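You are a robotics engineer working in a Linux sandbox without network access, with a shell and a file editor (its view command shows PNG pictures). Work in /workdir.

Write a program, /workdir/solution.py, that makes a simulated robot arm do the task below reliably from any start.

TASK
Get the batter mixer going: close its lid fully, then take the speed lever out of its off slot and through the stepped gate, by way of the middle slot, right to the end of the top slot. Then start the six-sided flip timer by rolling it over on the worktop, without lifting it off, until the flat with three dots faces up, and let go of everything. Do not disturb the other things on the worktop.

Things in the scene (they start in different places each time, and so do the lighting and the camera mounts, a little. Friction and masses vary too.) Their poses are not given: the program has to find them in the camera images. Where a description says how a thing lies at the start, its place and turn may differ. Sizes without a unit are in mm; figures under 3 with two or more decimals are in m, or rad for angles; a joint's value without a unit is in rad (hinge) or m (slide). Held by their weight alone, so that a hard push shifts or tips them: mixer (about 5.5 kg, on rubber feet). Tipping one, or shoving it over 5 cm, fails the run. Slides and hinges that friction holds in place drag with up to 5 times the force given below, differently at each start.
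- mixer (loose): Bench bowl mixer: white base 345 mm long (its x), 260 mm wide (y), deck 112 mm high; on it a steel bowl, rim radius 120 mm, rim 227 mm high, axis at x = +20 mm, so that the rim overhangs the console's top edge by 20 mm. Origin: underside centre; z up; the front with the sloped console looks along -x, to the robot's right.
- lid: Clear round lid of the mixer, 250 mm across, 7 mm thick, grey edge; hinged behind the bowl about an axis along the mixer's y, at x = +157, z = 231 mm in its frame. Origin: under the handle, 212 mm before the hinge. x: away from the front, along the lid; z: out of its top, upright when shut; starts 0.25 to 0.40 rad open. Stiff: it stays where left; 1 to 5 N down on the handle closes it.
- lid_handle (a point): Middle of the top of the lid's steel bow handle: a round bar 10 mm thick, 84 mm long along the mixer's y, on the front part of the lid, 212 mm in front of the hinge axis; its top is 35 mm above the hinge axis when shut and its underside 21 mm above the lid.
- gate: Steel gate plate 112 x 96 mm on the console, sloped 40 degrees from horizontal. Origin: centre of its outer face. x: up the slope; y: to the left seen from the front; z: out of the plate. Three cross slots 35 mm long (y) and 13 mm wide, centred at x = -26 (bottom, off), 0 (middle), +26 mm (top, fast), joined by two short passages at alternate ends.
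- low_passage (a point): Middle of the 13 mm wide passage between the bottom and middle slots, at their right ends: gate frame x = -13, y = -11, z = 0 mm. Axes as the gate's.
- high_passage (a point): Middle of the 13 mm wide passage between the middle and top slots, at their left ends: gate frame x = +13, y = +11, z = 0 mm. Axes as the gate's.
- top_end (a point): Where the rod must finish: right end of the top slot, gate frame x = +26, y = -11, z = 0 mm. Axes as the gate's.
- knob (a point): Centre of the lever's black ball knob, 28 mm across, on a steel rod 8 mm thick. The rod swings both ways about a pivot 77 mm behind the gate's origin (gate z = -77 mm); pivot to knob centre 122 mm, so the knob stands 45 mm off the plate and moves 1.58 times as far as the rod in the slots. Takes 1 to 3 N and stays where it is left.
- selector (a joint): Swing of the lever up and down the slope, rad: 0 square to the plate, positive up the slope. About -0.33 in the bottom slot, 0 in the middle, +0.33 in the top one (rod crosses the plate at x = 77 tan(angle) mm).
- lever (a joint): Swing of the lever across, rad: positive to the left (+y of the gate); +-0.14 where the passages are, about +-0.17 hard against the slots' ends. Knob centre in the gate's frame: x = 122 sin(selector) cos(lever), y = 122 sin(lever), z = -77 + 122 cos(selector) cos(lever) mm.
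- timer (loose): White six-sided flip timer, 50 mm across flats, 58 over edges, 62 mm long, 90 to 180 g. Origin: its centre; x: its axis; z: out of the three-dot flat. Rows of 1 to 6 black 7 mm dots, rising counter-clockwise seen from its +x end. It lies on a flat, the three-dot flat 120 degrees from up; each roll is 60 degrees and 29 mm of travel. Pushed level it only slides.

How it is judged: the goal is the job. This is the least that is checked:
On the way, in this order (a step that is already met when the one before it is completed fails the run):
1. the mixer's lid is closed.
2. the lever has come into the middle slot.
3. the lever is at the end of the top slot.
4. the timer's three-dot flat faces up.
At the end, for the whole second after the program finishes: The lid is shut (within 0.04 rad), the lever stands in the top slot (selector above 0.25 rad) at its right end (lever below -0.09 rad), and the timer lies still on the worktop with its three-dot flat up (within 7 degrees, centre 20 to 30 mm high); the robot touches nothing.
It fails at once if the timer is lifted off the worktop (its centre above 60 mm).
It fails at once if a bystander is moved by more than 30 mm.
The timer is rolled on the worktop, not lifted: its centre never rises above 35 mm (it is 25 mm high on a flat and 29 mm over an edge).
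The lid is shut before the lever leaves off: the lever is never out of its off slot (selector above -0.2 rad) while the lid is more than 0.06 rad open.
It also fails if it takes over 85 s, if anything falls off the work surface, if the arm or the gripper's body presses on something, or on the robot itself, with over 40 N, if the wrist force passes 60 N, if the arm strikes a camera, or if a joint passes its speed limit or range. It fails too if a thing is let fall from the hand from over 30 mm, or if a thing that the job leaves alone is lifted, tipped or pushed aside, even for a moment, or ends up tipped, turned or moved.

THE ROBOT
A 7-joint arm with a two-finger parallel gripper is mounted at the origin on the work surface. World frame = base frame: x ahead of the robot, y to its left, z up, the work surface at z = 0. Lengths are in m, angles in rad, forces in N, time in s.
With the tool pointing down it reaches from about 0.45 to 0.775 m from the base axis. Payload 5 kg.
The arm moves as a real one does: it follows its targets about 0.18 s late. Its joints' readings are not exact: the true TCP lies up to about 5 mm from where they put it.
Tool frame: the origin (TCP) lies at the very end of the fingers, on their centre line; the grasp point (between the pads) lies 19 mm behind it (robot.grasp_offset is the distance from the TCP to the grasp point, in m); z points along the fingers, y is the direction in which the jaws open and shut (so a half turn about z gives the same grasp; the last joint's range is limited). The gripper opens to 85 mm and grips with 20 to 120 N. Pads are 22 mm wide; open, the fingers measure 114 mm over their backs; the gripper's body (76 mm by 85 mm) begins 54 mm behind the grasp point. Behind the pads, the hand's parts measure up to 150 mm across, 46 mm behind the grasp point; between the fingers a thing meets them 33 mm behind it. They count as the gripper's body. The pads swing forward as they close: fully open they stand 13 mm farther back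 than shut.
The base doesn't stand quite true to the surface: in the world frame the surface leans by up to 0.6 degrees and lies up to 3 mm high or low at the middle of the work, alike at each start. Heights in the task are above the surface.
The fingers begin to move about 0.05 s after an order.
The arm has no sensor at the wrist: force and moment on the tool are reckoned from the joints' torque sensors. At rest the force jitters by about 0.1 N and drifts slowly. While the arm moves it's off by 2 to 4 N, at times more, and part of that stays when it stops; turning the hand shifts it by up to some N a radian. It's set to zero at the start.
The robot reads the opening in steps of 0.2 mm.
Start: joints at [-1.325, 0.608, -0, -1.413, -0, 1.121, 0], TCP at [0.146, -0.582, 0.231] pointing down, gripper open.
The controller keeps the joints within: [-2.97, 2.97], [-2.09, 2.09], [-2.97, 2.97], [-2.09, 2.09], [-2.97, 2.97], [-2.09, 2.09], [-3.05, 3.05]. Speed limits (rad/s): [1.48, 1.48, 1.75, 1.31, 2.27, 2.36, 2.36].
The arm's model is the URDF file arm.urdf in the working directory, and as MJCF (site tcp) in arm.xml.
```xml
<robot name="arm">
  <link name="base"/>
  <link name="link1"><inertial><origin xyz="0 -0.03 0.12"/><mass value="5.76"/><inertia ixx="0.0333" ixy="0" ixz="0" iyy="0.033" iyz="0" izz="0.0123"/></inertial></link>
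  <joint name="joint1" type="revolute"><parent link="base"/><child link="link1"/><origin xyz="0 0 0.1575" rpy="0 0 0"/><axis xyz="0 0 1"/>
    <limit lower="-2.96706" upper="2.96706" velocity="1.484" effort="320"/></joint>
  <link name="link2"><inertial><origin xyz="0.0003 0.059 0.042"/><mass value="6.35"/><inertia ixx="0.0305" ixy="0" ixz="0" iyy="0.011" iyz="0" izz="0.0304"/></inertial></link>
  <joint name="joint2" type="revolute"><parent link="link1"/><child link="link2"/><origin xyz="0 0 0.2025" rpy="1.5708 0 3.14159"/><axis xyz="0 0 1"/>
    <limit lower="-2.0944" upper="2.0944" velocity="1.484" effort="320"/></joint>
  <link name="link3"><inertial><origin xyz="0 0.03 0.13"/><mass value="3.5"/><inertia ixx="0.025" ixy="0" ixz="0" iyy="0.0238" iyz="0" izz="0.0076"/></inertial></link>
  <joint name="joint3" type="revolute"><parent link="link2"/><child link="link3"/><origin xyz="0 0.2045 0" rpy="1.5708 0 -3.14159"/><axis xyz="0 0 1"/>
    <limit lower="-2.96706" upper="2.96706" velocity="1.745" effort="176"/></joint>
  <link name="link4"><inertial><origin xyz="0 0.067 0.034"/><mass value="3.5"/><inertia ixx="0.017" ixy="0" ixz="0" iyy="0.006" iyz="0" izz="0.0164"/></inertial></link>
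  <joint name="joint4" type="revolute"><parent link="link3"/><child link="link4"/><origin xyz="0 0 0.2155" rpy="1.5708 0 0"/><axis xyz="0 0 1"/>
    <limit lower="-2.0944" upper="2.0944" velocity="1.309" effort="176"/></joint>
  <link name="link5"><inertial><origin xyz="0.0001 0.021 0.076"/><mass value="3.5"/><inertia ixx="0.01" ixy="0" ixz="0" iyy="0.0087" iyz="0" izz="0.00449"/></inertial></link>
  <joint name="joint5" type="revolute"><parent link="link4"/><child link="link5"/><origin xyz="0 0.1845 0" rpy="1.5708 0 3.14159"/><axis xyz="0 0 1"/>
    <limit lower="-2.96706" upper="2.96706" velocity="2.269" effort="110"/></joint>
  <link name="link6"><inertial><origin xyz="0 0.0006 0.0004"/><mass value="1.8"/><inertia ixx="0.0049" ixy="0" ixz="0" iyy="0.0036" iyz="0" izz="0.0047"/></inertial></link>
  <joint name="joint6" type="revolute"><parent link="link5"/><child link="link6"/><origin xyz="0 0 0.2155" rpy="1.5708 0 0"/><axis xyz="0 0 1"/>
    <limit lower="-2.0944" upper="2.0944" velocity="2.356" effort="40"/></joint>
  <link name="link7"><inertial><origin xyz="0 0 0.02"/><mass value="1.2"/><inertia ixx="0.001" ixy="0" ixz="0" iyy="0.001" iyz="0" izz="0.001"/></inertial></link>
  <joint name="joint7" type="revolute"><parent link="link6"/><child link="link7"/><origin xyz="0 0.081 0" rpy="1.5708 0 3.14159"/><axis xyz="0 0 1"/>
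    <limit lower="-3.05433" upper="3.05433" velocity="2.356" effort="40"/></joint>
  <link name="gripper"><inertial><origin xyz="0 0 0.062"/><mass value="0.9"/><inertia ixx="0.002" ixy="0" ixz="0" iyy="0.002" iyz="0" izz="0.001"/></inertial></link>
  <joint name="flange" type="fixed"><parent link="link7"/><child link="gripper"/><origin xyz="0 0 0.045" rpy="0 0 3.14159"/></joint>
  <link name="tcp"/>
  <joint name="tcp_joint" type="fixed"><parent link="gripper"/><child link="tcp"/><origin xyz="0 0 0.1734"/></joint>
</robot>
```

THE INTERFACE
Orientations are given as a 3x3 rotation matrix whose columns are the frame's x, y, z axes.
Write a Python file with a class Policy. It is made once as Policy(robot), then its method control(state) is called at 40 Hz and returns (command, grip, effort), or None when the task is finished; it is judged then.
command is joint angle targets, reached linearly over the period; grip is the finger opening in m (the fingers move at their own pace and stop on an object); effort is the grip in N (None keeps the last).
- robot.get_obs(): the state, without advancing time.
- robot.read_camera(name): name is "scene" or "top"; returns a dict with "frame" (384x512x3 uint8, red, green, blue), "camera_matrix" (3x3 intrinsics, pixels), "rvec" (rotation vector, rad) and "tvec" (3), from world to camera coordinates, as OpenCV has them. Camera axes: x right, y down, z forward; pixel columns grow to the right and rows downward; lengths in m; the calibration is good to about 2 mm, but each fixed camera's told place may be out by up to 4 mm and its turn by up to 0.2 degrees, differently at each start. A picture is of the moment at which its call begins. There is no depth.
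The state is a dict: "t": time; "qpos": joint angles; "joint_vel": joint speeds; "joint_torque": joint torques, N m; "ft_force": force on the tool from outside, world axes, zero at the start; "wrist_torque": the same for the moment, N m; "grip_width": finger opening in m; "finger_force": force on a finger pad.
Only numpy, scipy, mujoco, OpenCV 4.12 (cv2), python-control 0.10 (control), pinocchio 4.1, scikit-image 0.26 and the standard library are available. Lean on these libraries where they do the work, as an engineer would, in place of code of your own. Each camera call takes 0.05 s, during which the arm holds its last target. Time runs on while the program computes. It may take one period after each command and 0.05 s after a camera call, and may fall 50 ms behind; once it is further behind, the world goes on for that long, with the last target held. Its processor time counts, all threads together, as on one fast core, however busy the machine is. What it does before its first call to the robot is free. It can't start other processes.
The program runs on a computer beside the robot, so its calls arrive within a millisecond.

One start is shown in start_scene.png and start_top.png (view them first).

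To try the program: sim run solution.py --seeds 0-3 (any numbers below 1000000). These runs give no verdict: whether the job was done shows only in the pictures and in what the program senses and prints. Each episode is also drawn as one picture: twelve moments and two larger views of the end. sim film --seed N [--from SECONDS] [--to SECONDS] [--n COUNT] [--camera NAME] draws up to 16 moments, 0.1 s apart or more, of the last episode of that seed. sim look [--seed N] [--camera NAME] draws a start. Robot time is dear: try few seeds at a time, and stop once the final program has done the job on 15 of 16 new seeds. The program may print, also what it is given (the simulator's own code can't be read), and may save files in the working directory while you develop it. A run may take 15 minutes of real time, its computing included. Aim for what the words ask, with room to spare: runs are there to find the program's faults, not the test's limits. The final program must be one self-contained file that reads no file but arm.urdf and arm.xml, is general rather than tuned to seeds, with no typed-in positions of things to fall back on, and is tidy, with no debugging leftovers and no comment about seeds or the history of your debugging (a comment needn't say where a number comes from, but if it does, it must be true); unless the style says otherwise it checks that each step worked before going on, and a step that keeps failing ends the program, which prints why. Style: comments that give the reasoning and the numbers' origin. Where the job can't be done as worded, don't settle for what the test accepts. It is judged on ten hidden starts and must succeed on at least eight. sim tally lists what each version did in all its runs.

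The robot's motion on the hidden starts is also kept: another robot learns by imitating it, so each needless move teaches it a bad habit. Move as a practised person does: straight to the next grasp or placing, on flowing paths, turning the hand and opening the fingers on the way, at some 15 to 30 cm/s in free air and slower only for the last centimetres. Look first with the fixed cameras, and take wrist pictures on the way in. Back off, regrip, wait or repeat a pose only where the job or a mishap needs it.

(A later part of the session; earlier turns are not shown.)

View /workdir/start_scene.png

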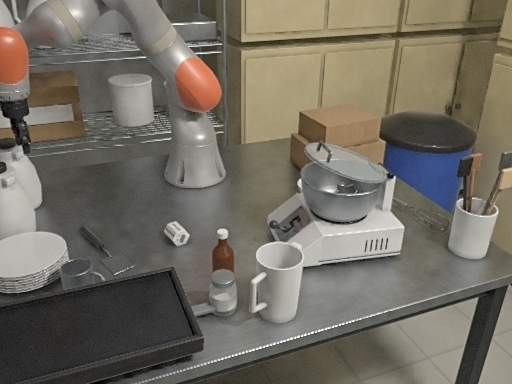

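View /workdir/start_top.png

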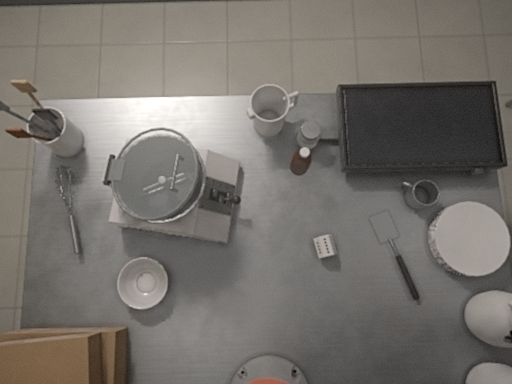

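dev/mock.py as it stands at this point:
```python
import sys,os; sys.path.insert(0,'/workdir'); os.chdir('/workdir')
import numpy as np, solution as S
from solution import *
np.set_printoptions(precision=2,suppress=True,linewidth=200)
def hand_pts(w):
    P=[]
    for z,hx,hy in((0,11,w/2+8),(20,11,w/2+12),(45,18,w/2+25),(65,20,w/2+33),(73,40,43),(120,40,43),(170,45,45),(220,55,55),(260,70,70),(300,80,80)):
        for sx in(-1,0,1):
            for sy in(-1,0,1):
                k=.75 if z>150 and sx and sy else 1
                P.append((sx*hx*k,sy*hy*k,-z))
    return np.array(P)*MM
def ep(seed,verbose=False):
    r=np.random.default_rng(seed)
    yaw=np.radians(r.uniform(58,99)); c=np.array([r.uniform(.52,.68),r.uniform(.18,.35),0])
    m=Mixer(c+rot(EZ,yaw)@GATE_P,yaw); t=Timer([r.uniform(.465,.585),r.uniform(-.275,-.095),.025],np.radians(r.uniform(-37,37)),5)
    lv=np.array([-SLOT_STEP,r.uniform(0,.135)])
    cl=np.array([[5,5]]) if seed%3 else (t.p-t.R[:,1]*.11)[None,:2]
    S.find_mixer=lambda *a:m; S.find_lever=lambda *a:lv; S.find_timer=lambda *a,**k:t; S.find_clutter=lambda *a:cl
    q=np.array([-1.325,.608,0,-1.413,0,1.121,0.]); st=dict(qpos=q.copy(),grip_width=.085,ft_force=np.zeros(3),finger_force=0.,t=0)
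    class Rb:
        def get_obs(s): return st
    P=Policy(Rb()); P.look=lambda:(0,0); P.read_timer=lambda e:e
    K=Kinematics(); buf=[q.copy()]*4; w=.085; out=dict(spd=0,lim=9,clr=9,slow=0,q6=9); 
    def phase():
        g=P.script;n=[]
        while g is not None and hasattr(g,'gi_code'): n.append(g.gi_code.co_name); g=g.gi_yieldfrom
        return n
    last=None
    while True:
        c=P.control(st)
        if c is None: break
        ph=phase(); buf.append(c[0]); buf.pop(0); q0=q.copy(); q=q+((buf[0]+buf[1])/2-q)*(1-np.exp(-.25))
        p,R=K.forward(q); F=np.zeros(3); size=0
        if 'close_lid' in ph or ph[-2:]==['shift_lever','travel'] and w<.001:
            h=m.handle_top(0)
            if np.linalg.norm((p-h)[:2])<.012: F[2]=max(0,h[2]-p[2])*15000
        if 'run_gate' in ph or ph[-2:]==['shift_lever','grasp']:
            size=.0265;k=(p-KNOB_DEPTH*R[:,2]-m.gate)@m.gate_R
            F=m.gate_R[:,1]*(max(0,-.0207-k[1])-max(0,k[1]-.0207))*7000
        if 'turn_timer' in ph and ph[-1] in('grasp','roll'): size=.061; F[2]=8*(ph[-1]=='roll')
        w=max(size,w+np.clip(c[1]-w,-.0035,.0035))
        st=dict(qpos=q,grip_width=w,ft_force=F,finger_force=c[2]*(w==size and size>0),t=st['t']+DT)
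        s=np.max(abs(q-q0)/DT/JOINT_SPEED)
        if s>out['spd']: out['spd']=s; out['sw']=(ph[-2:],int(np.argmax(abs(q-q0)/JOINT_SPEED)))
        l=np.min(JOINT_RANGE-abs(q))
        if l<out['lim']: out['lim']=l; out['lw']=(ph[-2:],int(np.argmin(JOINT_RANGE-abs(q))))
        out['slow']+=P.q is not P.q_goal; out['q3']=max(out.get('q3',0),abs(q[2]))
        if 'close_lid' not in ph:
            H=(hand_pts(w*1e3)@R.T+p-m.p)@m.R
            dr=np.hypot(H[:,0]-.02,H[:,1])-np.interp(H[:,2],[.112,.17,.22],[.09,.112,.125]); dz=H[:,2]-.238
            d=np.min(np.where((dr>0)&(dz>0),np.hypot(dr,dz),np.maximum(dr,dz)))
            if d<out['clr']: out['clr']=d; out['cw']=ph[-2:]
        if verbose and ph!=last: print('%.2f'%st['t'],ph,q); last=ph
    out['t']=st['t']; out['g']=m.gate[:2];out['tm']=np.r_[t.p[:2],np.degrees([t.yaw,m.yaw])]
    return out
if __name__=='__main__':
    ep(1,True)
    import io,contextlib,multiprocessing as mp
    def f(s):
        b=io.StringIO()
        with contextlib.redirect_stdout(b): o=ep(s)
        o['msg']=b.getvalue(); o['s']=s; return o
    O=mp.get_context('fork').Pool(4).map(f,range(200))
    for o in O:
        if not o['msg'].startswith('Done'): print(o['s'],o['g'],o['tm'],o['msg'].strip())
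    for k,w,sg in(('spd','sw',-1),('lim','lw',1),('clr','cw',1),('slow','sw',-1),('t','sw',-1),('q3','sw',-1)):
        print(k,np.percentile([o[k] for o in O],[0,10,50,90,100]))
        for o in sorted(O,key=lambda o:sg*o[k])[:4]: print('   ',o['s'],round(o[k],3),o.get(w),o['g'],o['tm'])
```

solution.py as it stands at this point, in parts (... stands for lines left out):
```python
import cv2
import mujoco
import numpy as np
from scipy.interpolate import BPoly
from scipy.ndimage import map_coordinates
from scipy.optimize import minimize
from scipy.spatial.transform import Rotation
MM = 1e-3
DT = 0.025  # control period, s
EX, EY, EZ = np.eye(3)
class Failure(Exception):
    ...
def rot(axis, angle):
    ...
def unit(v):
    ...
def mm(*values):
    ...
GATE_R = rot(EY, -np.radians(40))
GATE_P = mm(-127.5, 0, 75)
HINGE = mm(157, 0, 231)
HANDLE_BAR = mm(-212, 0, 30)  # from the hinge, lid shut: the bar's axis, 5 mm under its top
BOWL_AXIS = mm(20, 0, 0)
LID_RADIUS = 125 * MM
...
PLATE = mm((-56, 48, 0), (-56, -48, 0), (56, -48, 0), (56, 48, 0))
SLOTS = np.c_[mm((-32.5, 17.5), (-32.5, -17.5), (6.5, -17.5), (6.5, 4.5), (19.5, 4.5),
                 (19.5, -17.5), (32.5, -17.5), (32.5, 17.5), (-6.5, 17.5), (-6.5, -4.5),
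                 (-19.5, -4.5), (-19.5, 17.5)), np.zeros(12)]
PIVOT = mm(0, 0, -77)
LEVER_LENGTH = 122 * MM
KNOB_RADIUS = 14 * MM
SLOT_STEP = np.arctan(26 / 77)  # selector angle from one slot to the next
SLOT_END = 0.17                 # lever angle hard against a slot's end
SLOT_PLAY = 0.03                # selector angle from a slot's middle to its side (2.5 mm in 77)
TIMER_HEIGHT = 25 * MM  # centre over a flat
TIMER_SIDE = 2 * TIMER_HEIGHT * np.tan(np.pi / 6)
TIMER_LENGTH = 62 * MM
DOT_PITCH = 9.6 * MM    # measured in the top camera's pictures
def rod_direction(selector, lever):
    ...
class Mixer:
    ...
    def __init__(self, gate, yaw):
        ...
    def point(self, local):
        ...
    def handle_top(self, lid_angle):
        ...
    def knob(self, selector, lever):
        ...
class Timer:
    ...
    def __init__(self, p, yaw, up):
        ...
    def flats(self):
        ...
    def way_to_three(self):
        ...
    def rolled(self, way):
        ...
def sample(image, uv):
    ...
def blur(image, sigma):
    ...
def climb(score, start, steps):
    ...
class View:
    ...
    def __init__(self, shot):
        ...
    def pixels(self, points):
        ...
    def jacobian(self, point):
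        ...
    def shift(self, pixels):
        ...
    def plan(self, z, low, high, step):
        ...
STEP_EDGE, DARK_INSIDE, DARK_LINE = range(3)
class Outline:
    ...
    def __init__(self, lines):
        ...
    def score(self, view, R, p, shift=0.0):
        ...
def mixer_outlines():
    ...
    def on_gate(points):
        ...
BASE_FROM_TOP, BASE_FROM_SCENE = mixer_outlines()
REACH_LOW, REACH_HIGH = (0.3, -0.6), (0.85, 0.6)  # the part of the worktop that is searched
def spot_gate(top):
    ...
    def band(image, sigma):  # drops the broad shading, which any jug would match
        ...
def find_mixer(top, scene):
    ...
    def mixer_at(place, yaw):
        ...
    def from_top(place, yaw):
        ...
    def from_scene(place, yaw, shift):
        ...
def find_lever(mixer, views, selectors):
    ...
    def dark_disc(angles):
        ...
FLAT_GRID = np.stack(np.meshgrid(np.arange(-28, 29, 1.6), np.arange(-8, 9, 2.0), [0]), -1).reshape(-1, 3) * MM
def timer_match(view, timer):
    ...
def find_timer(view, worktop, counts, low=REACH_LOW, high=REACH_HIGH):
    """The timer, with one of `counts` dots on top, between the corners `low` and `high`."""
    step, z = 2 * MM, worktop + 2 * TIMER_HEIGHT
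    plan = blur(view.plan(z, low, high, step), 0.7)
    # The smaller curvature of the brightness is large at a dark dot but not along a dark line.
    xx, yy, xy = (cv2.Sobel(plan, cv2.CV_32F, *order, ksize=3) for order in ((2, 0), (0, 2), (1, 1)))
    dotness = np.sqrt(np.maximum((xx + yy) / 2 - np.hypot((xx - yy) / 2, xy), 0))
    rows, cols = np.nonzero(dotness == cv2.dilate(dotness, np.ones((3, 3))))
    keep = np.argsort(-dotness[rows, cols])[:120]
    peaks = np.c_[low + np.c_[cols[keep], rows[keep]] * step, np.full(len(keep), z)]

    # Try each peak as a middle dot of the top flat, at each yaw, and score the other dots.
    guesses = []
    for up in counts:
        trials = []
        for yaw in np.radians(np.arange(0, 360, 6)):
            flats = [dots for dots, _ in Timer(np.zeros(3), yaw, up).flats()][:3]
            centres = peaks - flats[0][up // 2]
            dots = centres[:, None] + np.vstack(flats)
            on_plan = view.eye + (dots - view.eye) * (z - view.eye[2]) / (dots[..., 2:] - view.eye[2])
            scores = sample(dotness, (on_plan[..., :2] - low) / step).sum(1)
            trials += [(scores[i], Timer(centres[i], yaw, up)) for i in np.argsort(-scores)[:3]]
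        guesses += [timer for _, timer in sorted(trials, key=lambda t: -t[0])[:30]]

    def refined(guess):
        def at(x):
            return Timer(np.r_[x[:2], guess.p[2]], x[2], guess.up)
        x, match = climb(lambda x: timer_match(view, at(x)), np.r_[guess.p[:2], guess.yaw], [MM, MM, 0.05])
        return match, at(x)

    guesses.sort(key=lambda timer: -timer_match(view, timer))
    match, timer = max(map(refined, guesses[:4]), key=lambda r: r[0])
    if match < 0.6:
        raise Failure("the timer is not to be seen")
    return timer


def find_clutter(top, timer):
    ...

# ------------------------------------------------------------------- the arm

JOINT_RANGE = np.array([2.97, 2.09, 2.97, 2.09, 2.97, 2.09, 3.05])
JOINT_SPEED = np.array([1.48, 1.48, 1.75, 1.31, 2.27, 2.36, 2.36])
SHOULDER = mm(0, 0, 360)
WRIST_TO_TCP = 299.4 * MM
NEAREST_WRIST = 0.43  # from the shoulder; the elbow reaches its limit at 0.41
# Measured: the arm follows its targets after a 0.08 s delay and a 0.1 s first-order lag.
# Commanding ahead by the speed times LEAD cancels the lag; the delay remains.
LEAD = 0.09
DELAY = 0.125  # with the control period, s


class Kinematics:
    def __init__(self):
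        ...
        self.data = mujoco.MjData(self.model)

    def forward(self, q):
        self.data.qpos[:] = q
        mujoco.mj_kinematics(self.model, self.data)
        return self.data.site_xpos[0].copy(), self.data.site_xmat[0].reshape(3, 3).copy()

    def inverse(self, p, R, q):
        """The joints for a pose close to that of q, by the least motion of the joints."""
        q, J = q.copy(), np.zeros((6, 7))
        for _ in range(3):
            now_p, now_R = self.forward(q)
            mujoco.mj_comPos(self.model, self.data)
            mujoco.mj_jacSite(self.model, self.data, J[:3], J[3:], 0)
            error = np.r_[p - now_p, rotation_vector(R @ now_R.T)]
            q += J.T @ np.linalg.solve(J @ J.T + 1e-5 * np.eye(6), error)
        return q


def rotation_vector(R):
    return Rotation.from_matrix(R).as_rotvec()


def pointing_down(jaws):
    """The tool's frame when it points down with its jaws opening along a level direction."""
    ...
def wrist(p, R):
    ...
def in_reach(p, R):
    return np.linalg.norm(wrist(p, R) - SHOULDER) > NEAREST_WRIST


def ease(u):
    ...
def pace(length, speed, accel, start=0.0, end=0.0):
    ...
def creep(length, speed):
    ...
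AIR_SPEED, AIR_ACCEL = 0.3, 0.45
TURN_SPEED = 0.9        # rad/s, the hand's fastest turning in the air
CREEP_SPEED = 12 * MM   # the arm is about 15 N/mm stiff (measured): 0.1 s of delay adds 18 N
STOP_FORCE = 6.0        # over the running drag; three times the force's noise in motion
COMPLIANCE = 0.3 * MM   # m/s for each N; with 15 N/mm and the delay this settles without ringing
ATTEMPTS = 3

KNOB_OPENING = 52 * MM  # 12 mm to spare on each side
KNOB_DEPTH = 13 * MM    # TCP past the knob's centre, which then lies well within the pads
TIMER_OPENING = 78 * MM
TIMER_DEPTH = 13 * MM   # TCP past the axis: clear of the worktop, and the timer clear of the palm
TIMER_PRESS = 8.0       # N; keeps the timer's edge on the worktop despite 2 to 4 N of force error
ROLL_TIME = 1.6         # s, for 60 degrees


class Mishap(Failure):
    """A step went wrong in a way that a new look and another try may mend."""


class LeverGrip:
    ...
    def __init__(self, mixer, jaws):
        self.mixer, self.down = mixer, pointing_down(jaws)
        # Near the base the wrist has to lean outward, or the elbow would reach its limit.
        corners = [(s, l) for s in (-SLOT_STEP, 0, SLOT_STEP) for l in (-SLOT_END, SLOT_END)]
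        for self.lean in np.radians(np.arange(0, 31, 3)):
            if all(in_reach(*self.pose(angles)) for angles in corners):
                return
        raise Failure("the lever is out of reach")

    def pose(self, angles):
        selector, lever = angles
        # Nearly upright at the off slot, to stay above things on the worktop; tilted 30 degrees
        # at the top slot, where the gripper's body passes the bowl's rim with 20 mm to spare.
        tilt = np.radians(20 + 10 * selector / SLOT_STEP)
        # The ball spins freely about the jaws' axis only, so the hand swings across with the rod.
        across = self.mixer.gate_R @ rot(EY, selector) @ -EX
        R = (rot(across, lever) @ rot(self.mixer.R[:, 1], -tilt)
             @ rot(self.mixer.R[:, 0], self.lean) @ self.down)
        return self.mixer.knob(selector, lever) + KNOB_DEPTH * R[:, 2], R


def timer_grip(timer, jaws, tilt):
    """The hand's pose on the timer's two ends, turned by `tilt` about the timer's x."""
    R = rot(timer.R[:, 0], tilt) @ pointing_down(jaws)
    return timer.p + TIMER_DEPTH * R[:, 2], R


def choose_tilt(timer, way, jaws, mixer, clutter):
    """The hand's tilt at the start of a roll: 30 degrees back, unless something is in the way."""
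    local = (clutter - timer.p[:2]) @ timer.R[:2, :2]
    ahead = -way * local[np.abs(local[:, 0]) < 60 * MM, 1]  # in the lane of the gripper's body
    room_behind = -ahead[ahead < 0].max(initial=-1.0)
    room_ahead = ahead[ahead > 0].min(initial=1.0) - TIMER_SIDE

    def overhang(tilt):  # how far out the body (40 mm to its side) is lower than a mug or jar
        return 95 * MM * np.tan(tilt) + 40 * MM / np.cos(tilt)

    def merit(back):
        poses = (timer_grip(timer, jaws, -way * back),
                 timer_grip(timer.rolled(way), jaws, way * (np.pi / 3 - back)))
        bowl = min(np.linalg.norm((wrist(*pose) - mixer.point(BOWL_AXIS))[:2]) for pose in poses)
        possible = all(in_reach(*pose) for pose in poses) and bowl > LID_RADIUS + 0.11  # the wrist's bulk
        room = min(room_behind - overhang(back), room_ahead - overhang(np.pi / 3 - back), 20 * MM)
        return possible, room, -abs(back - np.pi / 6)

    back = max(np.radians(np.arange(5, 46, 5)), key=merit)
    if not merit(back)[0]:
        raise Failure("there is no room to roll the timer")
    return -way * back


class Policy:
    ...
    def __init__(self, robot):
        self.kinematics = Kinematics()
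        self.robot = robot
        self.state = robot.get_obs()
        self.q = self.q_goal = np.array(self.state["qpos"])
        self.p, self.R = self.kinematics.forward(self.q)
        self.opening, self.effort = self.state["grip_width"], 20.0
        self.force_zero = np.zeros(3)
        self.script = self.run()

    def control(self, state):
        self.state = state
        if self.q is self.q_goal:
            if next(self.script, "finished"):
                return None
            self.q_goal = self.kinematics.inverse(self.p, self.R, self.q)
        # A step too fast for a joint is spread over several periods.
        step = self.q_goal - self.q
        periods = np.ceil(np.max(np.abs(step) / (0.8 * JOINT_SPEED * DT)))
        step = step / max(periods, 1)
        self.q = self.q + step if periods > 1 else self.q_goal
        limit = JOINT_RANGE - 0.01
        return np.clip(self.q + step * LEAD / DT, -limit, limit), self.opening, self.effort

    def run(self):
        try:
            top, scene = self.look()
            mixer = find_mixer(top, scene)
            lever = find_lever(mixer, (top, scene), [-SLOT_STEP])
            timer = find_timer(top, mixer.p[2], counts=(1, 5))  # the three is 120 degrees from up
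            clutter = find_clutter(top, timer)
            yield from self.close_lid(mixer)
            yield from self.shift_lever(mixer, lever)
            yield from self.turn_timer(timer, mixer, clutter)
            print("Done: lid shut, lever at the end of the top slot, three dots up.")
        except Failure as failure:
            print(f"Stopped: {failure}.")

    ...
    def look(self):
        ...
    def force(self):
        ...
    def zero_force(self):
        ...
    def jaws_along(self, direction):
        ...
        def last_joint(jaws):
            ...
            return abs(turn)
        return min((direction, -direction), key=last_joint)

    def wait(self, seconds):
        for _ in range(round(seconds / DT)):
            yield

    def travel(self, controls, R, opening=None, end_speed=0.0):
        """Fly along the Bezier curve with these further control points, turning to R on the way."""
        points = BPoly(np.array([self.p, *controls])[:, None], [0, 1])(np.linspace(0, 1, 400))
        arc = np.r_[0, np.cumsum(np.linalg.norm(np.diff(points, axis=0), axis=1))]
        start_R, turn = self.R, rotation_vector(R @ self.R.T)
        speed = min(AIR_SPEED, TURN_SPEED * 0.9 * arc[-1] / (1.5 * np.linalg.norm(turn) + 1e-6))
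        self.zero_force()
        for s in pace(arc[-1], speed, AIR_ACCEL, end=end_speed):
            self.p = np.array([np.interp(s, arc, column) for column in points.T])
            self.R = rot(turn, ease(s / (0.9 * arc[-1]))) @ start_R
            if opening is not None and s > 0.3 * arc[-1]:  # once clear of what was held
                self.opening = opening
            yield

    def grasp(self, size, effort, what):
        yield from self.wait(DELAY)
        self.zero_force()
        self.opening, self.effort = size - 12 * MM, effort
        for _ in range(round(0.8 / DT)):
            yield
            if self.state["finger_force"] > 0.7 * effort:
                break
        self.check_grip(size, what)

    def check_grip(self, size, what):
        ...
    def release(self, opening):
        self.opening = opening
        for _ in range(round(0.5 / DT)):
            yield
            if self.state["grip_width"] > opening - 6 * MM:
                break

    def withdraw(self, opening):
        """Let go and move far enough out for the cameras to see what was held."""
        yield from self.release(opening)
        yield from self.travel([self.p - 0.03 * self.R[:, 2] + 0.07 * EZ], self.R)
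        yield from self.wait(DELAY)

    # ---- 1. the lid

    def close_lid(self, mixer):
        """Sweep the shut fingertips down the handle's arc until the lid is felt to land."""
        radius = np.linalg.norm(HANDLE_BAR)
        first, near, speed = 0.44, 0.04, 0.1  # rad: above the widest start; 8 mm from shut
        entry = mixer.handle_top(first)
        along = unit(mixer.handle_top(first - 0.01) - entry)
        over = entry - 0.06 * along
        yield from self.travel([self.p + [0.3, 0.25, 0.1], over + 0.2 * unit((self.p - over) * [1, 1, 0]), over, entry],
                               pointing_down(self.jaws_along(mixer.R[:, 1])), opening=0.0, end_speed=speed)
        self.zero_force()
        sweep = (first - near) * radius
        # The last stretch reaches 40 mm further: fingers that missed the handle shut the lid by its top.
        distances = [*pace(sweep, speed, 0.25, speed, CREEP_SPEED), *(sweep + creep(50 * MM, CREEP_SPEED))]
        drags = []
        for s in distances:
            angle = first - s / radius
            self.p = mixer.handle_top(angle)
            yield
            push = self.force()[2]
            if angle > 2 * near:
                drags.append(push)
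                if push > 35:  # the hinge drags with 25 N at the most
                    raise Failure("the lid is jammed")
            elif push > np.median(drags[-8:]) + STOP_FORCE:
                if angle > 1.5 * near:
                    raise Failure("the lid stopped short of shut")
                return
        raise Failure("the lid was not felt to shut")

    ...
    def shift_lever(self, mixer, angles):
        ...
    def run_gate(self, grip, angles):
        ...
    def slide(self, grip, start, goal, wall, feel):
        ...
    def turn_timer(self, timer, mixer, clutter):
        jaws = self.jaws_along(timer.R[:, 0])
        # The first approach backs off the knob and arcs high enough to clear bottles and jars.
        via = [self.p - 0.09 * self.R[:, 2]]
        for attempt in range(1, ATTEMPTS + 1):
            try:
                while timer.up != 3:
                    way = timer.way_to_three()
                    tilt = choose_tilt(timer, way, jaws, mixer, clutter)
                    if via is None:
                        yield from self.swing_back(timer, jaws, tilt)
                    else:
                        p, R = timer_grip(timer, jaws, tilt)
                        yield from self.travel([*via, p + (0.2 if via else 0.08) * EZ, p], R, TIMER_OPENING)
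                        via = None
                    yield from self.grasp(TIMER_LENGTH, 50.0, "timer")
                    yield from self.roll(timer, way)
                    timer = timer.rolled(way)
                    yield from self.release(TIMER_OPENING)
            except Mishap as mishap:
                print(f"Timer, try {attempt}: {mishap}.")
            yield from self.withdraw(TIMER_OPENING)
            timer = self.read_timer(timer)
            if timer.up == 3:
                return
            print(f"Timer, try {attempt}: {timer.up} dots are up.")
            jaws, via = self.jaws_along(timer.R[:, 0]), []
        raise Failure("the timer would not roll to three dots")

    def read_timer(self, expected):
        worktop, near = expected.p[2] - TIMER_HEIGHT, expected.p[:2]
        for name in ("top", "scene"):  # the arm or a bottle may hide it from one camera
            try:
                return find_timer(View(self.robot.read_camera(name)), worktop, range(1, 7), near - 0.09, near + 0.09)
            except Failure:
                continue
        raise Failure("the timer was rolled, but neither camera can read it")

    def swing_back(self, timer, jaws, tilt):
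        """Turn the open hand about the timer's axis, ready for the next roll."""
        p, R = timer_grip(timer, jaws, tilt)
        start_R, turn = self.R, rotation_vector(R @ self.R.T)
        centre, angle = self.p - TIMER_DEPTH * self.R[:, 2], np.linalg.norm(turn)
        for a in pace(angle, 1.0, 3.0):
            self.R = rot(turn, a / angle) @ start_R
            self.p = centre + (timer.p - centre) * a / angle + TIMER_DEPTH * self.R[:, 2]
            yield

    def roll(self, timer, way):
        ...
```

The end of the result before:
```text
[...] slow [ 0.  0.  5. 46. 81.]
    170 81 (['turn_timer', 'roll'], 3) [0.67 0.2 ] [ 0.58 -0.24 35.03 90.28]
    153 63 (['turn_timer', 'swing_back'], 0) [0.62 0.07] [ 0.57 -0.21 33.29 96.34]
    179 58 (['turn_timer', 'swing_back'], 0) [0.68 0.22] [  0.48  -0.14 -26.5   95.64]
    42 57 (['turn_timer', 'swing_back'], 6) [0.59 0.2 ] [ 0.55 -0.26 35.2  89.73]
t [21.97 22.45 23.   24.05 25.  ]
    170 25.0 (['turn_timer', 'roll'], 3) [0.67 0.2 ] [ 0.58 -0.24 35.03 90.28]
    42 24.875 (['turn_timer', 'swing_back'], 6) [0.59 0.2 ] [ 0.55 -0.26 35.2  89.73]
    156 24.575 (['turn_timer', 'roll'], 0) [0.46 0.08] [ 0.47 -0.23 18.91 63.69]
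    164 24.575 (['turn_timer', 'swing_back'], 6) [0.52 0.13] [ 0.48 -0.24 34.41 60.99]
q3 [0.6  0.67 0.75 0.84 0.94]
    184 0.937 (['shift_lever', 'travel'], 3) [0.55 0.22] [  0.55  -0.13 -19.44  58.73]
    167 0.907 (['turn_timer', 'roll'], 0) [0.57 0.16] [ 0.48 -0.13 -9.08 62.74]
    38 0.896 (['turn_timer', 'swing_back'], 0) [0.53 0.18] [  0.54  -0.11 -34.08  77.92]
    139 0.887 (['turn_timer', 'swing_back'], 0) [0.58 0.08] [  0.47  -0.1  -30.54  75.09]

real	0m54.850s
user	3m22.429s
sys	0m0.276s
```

```bash
cd /workdir; python - <<'E'
s=open('solution.py').read()
a=s.index('    def inverse(self'); b=s.index('def rotation_vector')
s=s[:a]+'''    def inverse(self, p, R, elbow, q):
        """The joints for a pose close to that of q, with the redundant third joint at `elbow`."""
        q, J = q.copy(), np.zeros((6, 7))
        q[2] = elbow
        for _ in range(3):
            now_p, now_R = self.forward(q)
            mujoco.mj_comPos(self.model, self.data)
            mujoco.mj_jacSite(self.model, self.data, J[:3], J[3:], 0)
            J[:, 2] = 0
            error = np.r_[p - now_p, rotation_vector(R @ now_R.T)]
            q += J.T @ np.linalg.solve(J @ J.T + 1e-5 * np.eye(6), error)
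        return q

    def choose_elbow(self, q, poses):
        """The third joint's angle that gets from q through `poses` with the least strain.

        Tilting the hand low over the worktop can line it up with the forearm, where the
        wrist joints would have to whirl; swinging the elbow aside avoids that.
        """
        p, R = self.forward(q)
        turn = rotation_vector(poses[0][1] @ R.T)

        def strain(elbow):
            path = [q]
            for u in np.linspace(0, 1, 9)[1:]:
                path.append(self.inverse(p + u * (poses[0][0] - p), rot(turn, u) @ R,
                                         q[2] + u * (elbow - q[2]), path[-1]))
            for pose in poses[1:]:
                path.append(self.inverse(*pose, elbow, path[-1]))
            seconds = np.max(np.abs(np.diff(path, axis=0)) / JOINT_SPEED, axis=1)
            beyond = np.max(np.abs(path[8:]) - (JOINT_RANGE - 0.02), initial=0)
            return seconds[8:].max() + 0.5 * seconds[:8].max() + 0.02 * abs(elbow - q[2]) + 10 * beyond

        return min(np.arange(-3, 4) * 0.25, key=strain)


'''+s[b:]
s=s.replace('''        self.opening, self.effort = self.state["grip_width"], 20.0
''','''        self.elbow = self.q[2]
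        self.opening, self.effort = self.state["grip_width"], 20.0
''')
s=s.replace("self.kinematics.inverse(self.p, self.R, self.q)","self.kinematics.inverse(self.p, self.R, self.elbow, self.q)")
s=s.replace("def travel(self, controls, R, opening=None, end_speed=0.0):","def travel(self, controls, R, opening=None, elbow=None, end_speed=0.0):")
s=s.replace('''        self.zero_force()
        for s in pace(arc[-1], speed, AIR_ACCEL, end=end_speed):
            self.p = np.array([np.interp(s, arc, column) for column in points.T])
            self.R = rot(turn, ease(s / (0.9 * arc[-1]))) @ start_R
''','''        start_elbow, swing = self.elbow, 0.0 if elbow is None else elbow - self.elbow
        self.zero_force()
        for s in pace(arc[-1], speed, AIR_ACCEL, end=end_speed):
            self.p = np.array([np.interp(s, arc, column) for column in points.T])
            turned = ease(s / (0.9 * arc[-1]))
            self.R, self.elbow = rot(turn, turned) @ start_R, start_elbow + turned * swing
''')
s=s.replace('''                    if via is None:
                        yield from self.swing_back(timer, jaws, tilt)
                    else:
                        p, R = timer_grip(timer, jaws, tilt)
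                        yield from self.travel([*via, p + (0.2 if via else 0.08) * EZ, p], R, TIMER_OPENING)
''','''                    p, R = timer_grip(timer, jaws, tilt)
                    stroke = [rolling(timer, way, p, R, u) for u in np.linspace(0, 1, 9)]
                    elbow = self.kinematics.choose_elbow(self.q, stroke)
                    if via is None:
                        yield from self.swing_back(timer, R, elbow)
                    else:
                        yield from self.travel([*via, p + (0.2 if via else 0.08) * EZ, p], R, TIMER_OPENING, elbow)
''')
s=s.replace('''def choose_tilt(''','''def rolling(timer, way, p, R, share):
    """Where a pose that is fixed to the timer has got to after this share of a roll."""
    edge = timer.p - way * TIMER_SIDE / 2 * timer.R[:, 1] - TIMER_HEIGHT * EZ
    turn = rot(timer.R[:, 0], way * share * np.pi / 3)
    return edge + turn @ (p - edge), turn @ R


def choose_tilt(''')
a=s.index('    def swing_back')
s=s[:a]+'''    def swing_back(self, timer, R, elbow):
        """Turn the open hand about the timer's axis, ready for the next roll."""
        start_R, start_elbow, turn = self.R, self.elbow, rotation_vector(R @ self.R.T)
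        centre, angle = self.p - TIMER_DEPTH * self.R[:, 2], np.linalg.norm(turn)
        for turned in pace(angle, TURN_SPEED, 3.0):
            u = turned / angle
            self.R, self.elbow = rot(turn, u) @ start_R, start_elbow + u * (elbow - start_elbow)
            self.p = centre + u * (timer.p - centre) + TIMER_DEPTH * self.R[:, 2]
            yield

    def roll(self, timer, way):
        """Tip the held timer over its leading bottom edge, pressing that edge on the worktop."""
        start, height = (self.p, self.R), 0.0
        turning = [turned / (np.pi / 3) for turned in pace(np.pi / 3, ROLL_SPEED, 2.0)]
        for share in [0.0] * 5 + turning + [1.0] * 5:  # the press builds up first; the arm arrives late
            p, self.R = rolling(timer, way, *start, share)
            height += COMPLIANCE * DT * (self.force()[2] - TIMER_PRESS)
            self.p = p + height * EZ
            yield
            self.check_grip(TIMER_LENGTH, "timer")
            if abs(height) > 10 * MM:
                raise Mishap("the timer does not rest on the worktop")
'''
s=s.replace("ROLL_TIME = 1.6         # s, for 60 degrees","ROLL_SPEED = 0.7        # rad/s; slow enough for the press to follow a grasp some mm off centre")
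open('solution.py','w').write(s)
s=open('dev/mock.py').read()
s=s.replace("    out['t']=","""    K.forward(q); X=K.data.xpos[[2,4,6]]; X=np.r_[np.linspace(X[0],X[1],20),np.linspace(X[1],X[2],20),np.linspace(X[2],p-R[:,2]*.17,5)]; c=t.rolled(1).rolled(1).p; u=unit(np.array([.305,.028,1.345])-c)
    out['vis']=np.min(np.linalg.norm(np.cross(X-c,u),axis=1)); out['el']=q[2]
    out['t']=""").replace("('q3','sw',-1)","('vis','el',1)")
open('dev/mock.py','w').write(s)
E
cd dev; time OMP_NUM_THREADS=1 python mock.py
```

```text
0.03 ['run', 'close_lid', 'travel'] [-1.32  0.61  0.   -1.41  0.    1.12  0.  ]
3.72 ['run', 'close_lid'] [ 0.27  0.77  0.   -0.81  0.    1.56  2.03]
5.58 ['run', 'shift_lever', 'travel'] [ 0.22  0.76  0.   -1.06  0.    1.32  1.99]
7.33 ['run', 'shift_lever', 'grasp', 'wait'] [-0.03  0.83  0.   -1.52  0.24  0.7   1.65]
7.45 ['run', 'shift_lever', 'grasp'] [-0.03  0.83  0.   -1.52  0.24  0.7   1.65]
7.65 ['run', 'shift_lever', 'run_gate', 'slide'] [-0.03  0.83  0.   -1.52  0.24  0.7   1.65]
12.90 ['run', 'shift_lever', 'run_gate'] [-0.1   1.02  0.   -1.11  0.58  1.23  1.39]
13.03 ['run', 'shift_lever', 'release'] [-0.1   1.02  0.   -1.11  0.57  1.23  1.39]
13.18 ['run', 'turn_timer', 'travel'] [-0.1   1.02  0.   -1.11  0.58  1.23  1.39]
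15.63 ['run', 'turn_timer', 'grasp', 'wait'] [ 0.2   1.07 -0.5  -1.49 -0.15  0.67  1.72]
15.75 ['run', 'turn_timer', 'grasp'] [ 0.2   1.07 -0.5  -1.49 -0.15  0.67  1.72]
15.88 ['run', 'turn_timer', 'roll'] [ 0.2   1.07 -0.5  -1.49 -0.15  0.67  1.72]
17.95 ['run', 'turn_timer', 'release'] [-0.35  1.2  -0.5  -1.14  0.95  1.35  0.59]
18.05 ['run', 'turn_timer', 'swing_back'] [-0.35  1.2  -0.5  -1.14  0.95  1.35  0.59]
19.50 ['run', 'turn_timer', 'grasp', 'wait'] [ 0.29  1.16 -0.75 -1.48  0.25  0.66  1.4 ]
19.62 ['run', 'turn_timer', 'grasp'] [ 0.29  1.16 -0.75 -1.48  0.25  0.66  1.4 ]
19.75 ['run', 'turn_timer', 'roll'] [ 0.29  1.16 -0.75 -1.48  0.25  0.66  1.4 ]
21.82 ['run', 'turn_timer', 'release'] [-0.29  1.3  -0.75 -1.08  1.15  1.5   0.53]
21.92 ['run', 'turn_timer', 'withdraw', 'release'] [-0.29  1.3  -0.75 -1.08  1.15  1.5   0.53]
21.95 ['run', 'turn_timer', 'withdraw', 'travel'] [-0.29  1.3  -0.75 -1.08  1.15  1.5   0.53]
22.87 ['run', 'turn_timer', 'withdraw', 'wait'] [-0.32  1.16 -0.75 -1.07  1.06  1.6   0.59]
Done: lid shut, lever at the end of the top slot, three dots up.
spd [0.47 0.58 0.68 0.79 0.8 ]
    157 0.8 (['turn_timer', 'swing_back'], 4) [0.61 0.13] [ 0.49 -0.22 29.8  68.79]
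    84 0.799 (['close_lid', 'travel'], 3) [0.66 0.18] [ 0.57 -0.23 17.4  88.02]
    61 0.799 (['turn_timer', 'swing_back'], 4) [0.61 0.17] [ 0.55 -0.2  36.8  73.35]
    7 0.797 (['close_lid', 'travel'], 3) [0.65 0.19] [ 0.49 -0.22 27.64 83.63]
lim [0.02 0.07 0.17 0.35 0.44]
    156 0.017 (['turn_timer', 'travel'], 3) [0.46 0.08] [ 0.47 -0.23 18.91 63.69]
    123 0.021 (['turn_timer', 'travel'], 3) [0.52 0.09] [ 0.49 -0.24 23.09 85.98]
    164 0.03 (['turn_timer', 'travel'], 3) [0.52 0.13] [ 0.48 -0.24 34.41 60.99]
    131 0.04 (['turn_timer', 'travel'], 3) [0.6  0.14] [ 0.48 -0.26 35.93 84.51]
clr [0.02 0.02 0.02 0.02 0.02]
    142 0.016 ['run_gate', 'slide'] [0.47 0.18] [ 0.58 -0.14 30.21 58.91]
    195 0.016 ['run_gate', 'slide'] [0.47 0.2 ] [  0.5   -0.17 -24.34  59.41]
    25 0.016 ['run_gate', 'slide'] [0.47 0.1 ] [  0.51  -0.27 -22.71  64.59]
    156 0.016 ['run_gate', 'slide'] [0.46 0.08] [ 0.47 -0.23 18.91 63.69]
slow [ 0.   0.   0.   3.1 48. ]
    170 48 (['turn_timer', 'swing_back'], 3) [0.67 0.2 ] [ 0.58 -0.24 35.03 90.28]
    199 23 (['turn_timer', 'swing_back'], 4) [0.61 0.07] [ 0.48 -0.18 36.85 85.63]
    179 18 (['run_gate', 'slide'], 3) [0.68 0.22] [  0.48  -0.14 -26.5   95.64]
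    44 17 (['turn_timer', 'swing_back'], 3) [0.5  0.14] [ 0.58 -0.25 26.44 63.03]
t [22.47 22.82 23.25 23.75 24.65]
    170 24.65 (['turn_timer', 'swing_back'], 3) [0.67 0.2 ] [ 0.58 -0.24 35.03 90.28]
    150 24.375 (['close_lid', 'travel'], 3) [0.6  0.21] [ 0.51 -0.15 17.19 58.2 ]
    42 24.15 (['turn_timer', 'swing_back'], 4) [0.59 0.2 ] [ 0.55 -0.26 35.2  89.73]
    174 24.05 (['close_lid', 'travel'], 3) [0.67 0.21] [ 0.51 -0.25  2.94 95.75]
vis [0.01 0.04 0.08 0.15 0.16]
    40 0.011 -0.7500000000000002 [0.63 0.21] [ 0.47 -0.15 31.26 87.93]
    89 0.015 -0.7500000000000002 [0.62 0.18] [ 0.47 -0.18 29.68 81.61]
    23 0.015 -0.7500000000000002 [0.61 0.07] [ 0.48 -0.16 26.16 86.45]
    27 0.022 -0.7500000000000002 [0.56 0.07] [ 0.5  -0.11 21.44 86.61]

real	1m20.775s
user	5m1.070s
sys	0m0.388s
```

```bash
cd /workdir; python - <<'E'
s=open('solution.py').read()
def rep(a,b):
    global s
    assert s.count(a)==1,a
    s=s.replace(a,b)
rep('''NEAREST_WRIST = 0.43  # from the shoulder; the elbow reaches its limit at 0.41
''','''WRIST_REACH = 0.43, 0.77  # from the shoulder; the elbow is at its limit at 0.41 and straight at 0.82
ELBOWS = np.arange(-3, 4) * 0.25  # the third joint's angles to choose from
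''')
rep('''    return np.linalg.norm(wrist(p, R) - SHOULDER) > NEAREST_WRIST
''','''    return WRIST_REACH[0] < np.linalg.norm(wrist(p, R) - SHOULDER) < WRIST_REACH[1]


def least_lean(poses, what):
    """The smallest sideways lean of the hand for which all of `poses(lean)` are in reach."""
    for lean in sorted(np.radians(np.arange(-30, 31, 3)), key=abs):
        if all(in_reach(*pose) for pose in poses(lean)):
            return lean
    raise Failure(f"the {what} is out of reach")
''')
a=s.index('    def choose_elbow'); b=s.index('def rotation_vector')
s=s[:a]+'''    def rehearse(self, q, p, R, elbow):
        """The joints at eight even steps of a straight move from q."""
        start_p, start_R = self.forward(q)
        turn, path = rotation_vector(R @ start_R.T), [q]
        for u in np.linspace(0, 1, 9)[1:]:
            path.append(self.inverse(start_p + u * (p - start_p), rot(turn, u) @ start_R,
                                     q[2] + u * (elbow - q[2]), path[-1]))
        return path

    def elbow_for_stroke(self, q, start, end):
        """The elbow that suits going to the pose `start` and turning the hand to `end`.

        Tilting the hand low over the worktop can line it up with the forearm, where the
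        wrist joints would have to whirl; swinging the elbow aside avoids that.
        """
        def seconds(path):  # if it were all as hard on some joint as its worst step
            return (len(path) - 1) * np.max(np.abs(np.diff(path, axis=0)) / JOINT_SPEED)

        def strain(elbow):
            approach = self.rehearse(q, *start, elbow)
            stroke = self.rehearse(approach[-1], *end, elbow)
            beyond = np.max(np.abs(stroke) - (JOINT_RANGE - 0.02), initial=0)
            # Up to 0.75 s is easy going, and then the elbow may as well stay put.
            return max(seconds(stroke), 0.6 * seconds(approach), 0.75) + 0.1 * abs(elbow - q[2]) + 100 * beyond

        return min(ELBOWS, key=strain)

    def elbow_for_view(self, q, p, R, eye, target):
        """The nearest elbow with which the arm, its hand at p, R, doesn't hide `target` from `eye`."""
        def merit(elbow):
            self.forward(self.rehearse(q, p, R, elbow)[-1])
            upper, bend, lower = self.data.xpos[[2, 4, 6]]
            arm = np.r_[np.linspace(upper, bend, 12), np.linspace(bend, lower, 12)]
            gap = np.linalg.norm(np.cross(arm - target, unit(eye - target)), axis=1).min()
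            return min(gap, 0.12), -abs(elbow - q[2])  # half the arm's and the target's width

        return max(ELBOWS, key=merit)


'''+s[b:]
rep('''        # Near the base the wrist has to lean outward, or the elbow would reach its limit.
        corners = [(s, l) for s in (-SLOT_STEP, 0, SLOT_STEP) for l in (-SLOT_END, SLOT_END)]
        for self.lean in np.radians(np.arange(0, 31, 3)):
            if all(in_reach(*self.pose(angles)) for angles in corners):
                return
        raise Failure("the lever is out of reach")

    def pose(self, angles):
        selector, lever = angles
''','''        corners = [(s, l) for s in (-SLOT_STEP, 0, SLOT_STEP) for l in (-SLOT_END, SLOT_END)]
        self.lean = least_lean(lambda lean: [self.leaning(*corner, lean) for corner in corners], "lever")

    def pose(self, angles):
        return self.leaning(*angles, self.lean)

    def leaning(self, selector, lever, lean):
''')
rep('''        R = (rot(across, lever) @ rot(self.mixer.R[:, 1], -tilt)
             @ rot(self.mixer.R[:, 0], self.lean) @ self.down)
''','''        R = rot(across, lever) @ rot(self.mixer.R[:, 1], -tilt) @ rot(self.mixer.R[:, 0], lean) @ self.down
''')
rep('''        yield from self.travel([self.p + [0.3, 0.25, 0.1], over + 0.2 * unit((self.p - over) * [1, 1, 0]), over, entry],
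                               pointing_down(self.jaws_along(mixer.R[:, 1])), opening=0.0, end_speed=speed)
''','''        # With the jaws along the bar, the fingertips' 22 mm width lies across it.
        down = pointing_down(self.jaws_along(mixer.R[:, 1]))
        lean = least_lean(lambda lean: [(p, rot(mixer.R[:, 0], lean) @ down) for p in (over, mixer.handle_top(0))], "lid")
        # The path bows upward over the worktop's clutter and outward round the robot's base.
        middle = (self.p + over) / 2
        middle = np.r_[0.6 * unit(middle[:2]), over[2]]
        yield from self.travel([middle, over, entry], rot(mixer.R[:, 0], lean) @ down, opening=0.0, end_speed=speed)
''')
rep('''        speed = min(AIR_SPEED, TURN_SPEED * 0.9 * arc[-1] / (1.5 * np.linalg.norm(turn) + 1e-6))
        start_elbow, swing = self.elbow, 0.0 if elbow is None else elbow - self.elbow
''','''        start_elbow, swing = self.elbow, 0.0 if elbow is None else elbow - self.elbow
        # The turning is done in the first 90 % of the way, and peaks at 1.5 times its mean rate.
        turning_time = 1.5 * max(np.linalg.norm(turn), abs(swing), 0.01) / TURN_SPEED
        speed = min(AIR_SPEED, 0.9 * arc[-1] / turning_time)
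''')
rep('''    def withdraw(self, opening):
        """Let go and move far enough out for the cameras to see what was held."""
        yield from self.release(opening)
        yield from self.travel([self.p - 0.03 * self.R[:, 2] + 0.07 * EZ], self.R)
''','''    def withdraw(self, opening):
        """Let go and move far enough out for the top camera to see what was held."""
        yield from self.release(opening)
        p = self.p - 0.08 * self.R[:, 2] + 0.03 * EZ
        elbow = self.kinematics.elbow_for_view(self.q, p, self.R, self.top_eye, self.p)
        yield from self.travel([p], self.R, elbow=elbow)
''')
rep('''            mixer = find_mixer(top, scene)
''','''            self.top_eye = top.eye
            mixer = find_mixer(top, scene)
''')
rep('''                    stroke = [rolling(timer, way, p, R, u) for u in np.linspace(0, 1, 9)]
                    elbow = self.kinematics.choose_elbow(self.q, stroke)
''','''                    elbow = self.kinematics.elbow_for_stroke(self.q, (p, R), rolling(timer, way, p, R, 1))
''')
a=s.index('    def read_timer'); b=s.index('    def swing_back')
s=s[:a]+'''    def read_timer(self, expected):
        near = expected.p[:2]
        top = View(self.robot.read_camera("top"))
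        return find_timer(top, expected.p[2] - TIMER_HEIGHT, range(1, 7), near - 0.09, near + 0.09)

'''+s[b:]
rep("    if match < 0.6:\n","    if match < 0.75:  # above 0.85 in plain view\n")
open('solution.py','w').write(s)
s=open('dev/mock.py').read()
s=s.replace("P.look=lambda:(0,0)","Rb.eye=np.array([.305,.028,1.345]); P.look=lambda:(Rb,0)")
open('dev/mock.py','w').write(s)
E
cd dev; time OMP_NUM_THREADS=1 python mock.py | tail -n +22
```

```text
Done: lid shut, lever at the end of the top slot, three dots up.
spd [0.57 0.61 0.66 0.78 0.8 ]
    53 0.801 (['turn_timer', 'swing_back'], 6) [0.57 0.13] [ 0.58 -0.26 12.32 58.46]
    157 0.8 (['turn_timer', 'swing_back'], 4) [0.61 0.13] [ 0.49 -0.22 29.8  68.79]
    61 0.799 (['turn_timer', 'swing_back'], 4) [0.61 0.17] [ 0.55 -0.2  36.8  73.35]
    142 0.799 (['turn_timer', 'swing_back'], 6) [0.47 0.18] [ 0.58 -0.14 30.21 58.91]
lim [0.02 0.07 0.17 0.37 0.49]
    156 0.017 (['turn_timer', 'travel'], 3) [0.46 0.08] [ 0.47 -0.23 18.91 63.69]
    123 0.021 (['turn_timer', 'travel'], 3) [0.52 0.09] [ 0.49 -0.24 23.09 85.98]
    164 0.03 (['turn_timer', 'travel'], 3) [0.52 0.13] [ 0.48 -0.24 34.41 60.99]
    131 0.04 (['turn_timer', 'travel'], 3) [0.6  0.14] [ 0.48 -0.26 35.93 84.51]
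clr [0.02 0.02 0.02 0.02 0.02]
    142 0.016 ['run_gate', 'slide'] [0.47 0.18] [ 0.58 -0.14 30.21 58.91]
    195 0.016 ['run_gate', 'slide'] [0.47 0.2 ] [  0.5   -0.17 -24.34  59.41]
    25 0.016 ['run_gate', 'slide'] [0.47 0.1 ] [  0.51  -0.27 -22.71  64.59]
    156 0.016 ['run_gate', 'slide'] [0.46 0.08] [ 0.47 -0.23 18.91 63.69]
slow [ 0.  0.  0.  0. 24.]
    170 24 (['turn_timer', 'roll'], 4) [0.67 0.2 ] [ 0.58 -0.24 35.03 90.28]
    199 23 (['turn_timer', 'swing_back'], 4) [0.61 0.07] [ 0.48 -0.18 36.85 85.63]
    82 16 (['turn_timer', 'swing_back'], 3) [0.68 0.09] [ 0.58 -0.2  32.49 98.9 ]
    44 11 (['turn_timer', 'swing_back'], 4) [0.5  0.14] [ 0.58 -0.25 26.44 63.03]
t [22.55 22.9  23.34 23.88 24.32]
    93 24.325 (['run_gate', 'slide'], 3) [0.63 0.13] [  0.52  -0.16 -32.8   98.41]
    170 24.325 (['turn_timer', 'roll'], 4) [0.67 0.2 ] [ 0.58 -0.24 35.03 90.28]
    57 24.225 (['turn_timer', 'swing_back'], 6) [0.59 0.2 ] [  0.51  -0.2  -25.42  86.05]
    42 24.2 (['turn_timer', 'swing_back'], 4) [0.59 0.2 ] [ 0.55 -0.26 35.2  89.73]
vis [0.09 0.11 0.15 0.17 0.18]
    165 0.094 3.800688218653399e-05 [0.58 0.19] [  0.58  -0.12 -28.25  76.97]
    111 0.095 3.800688218653377e-05 [0.49 0.15] [  0.54  -0.14 -28.92  64.3 ]
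    93 0.096 2.7349928757575945e-05 [0.63 0.13] [  0.52  -0.16 -32.8   98.41]
    177 0.096 2.7349928757575803e-05 [0.54 0.16] [  0.53  -0.13 -24.56  77.93]

real	1m29.669s
user	5m28.066s
sys	0m0.481s
```

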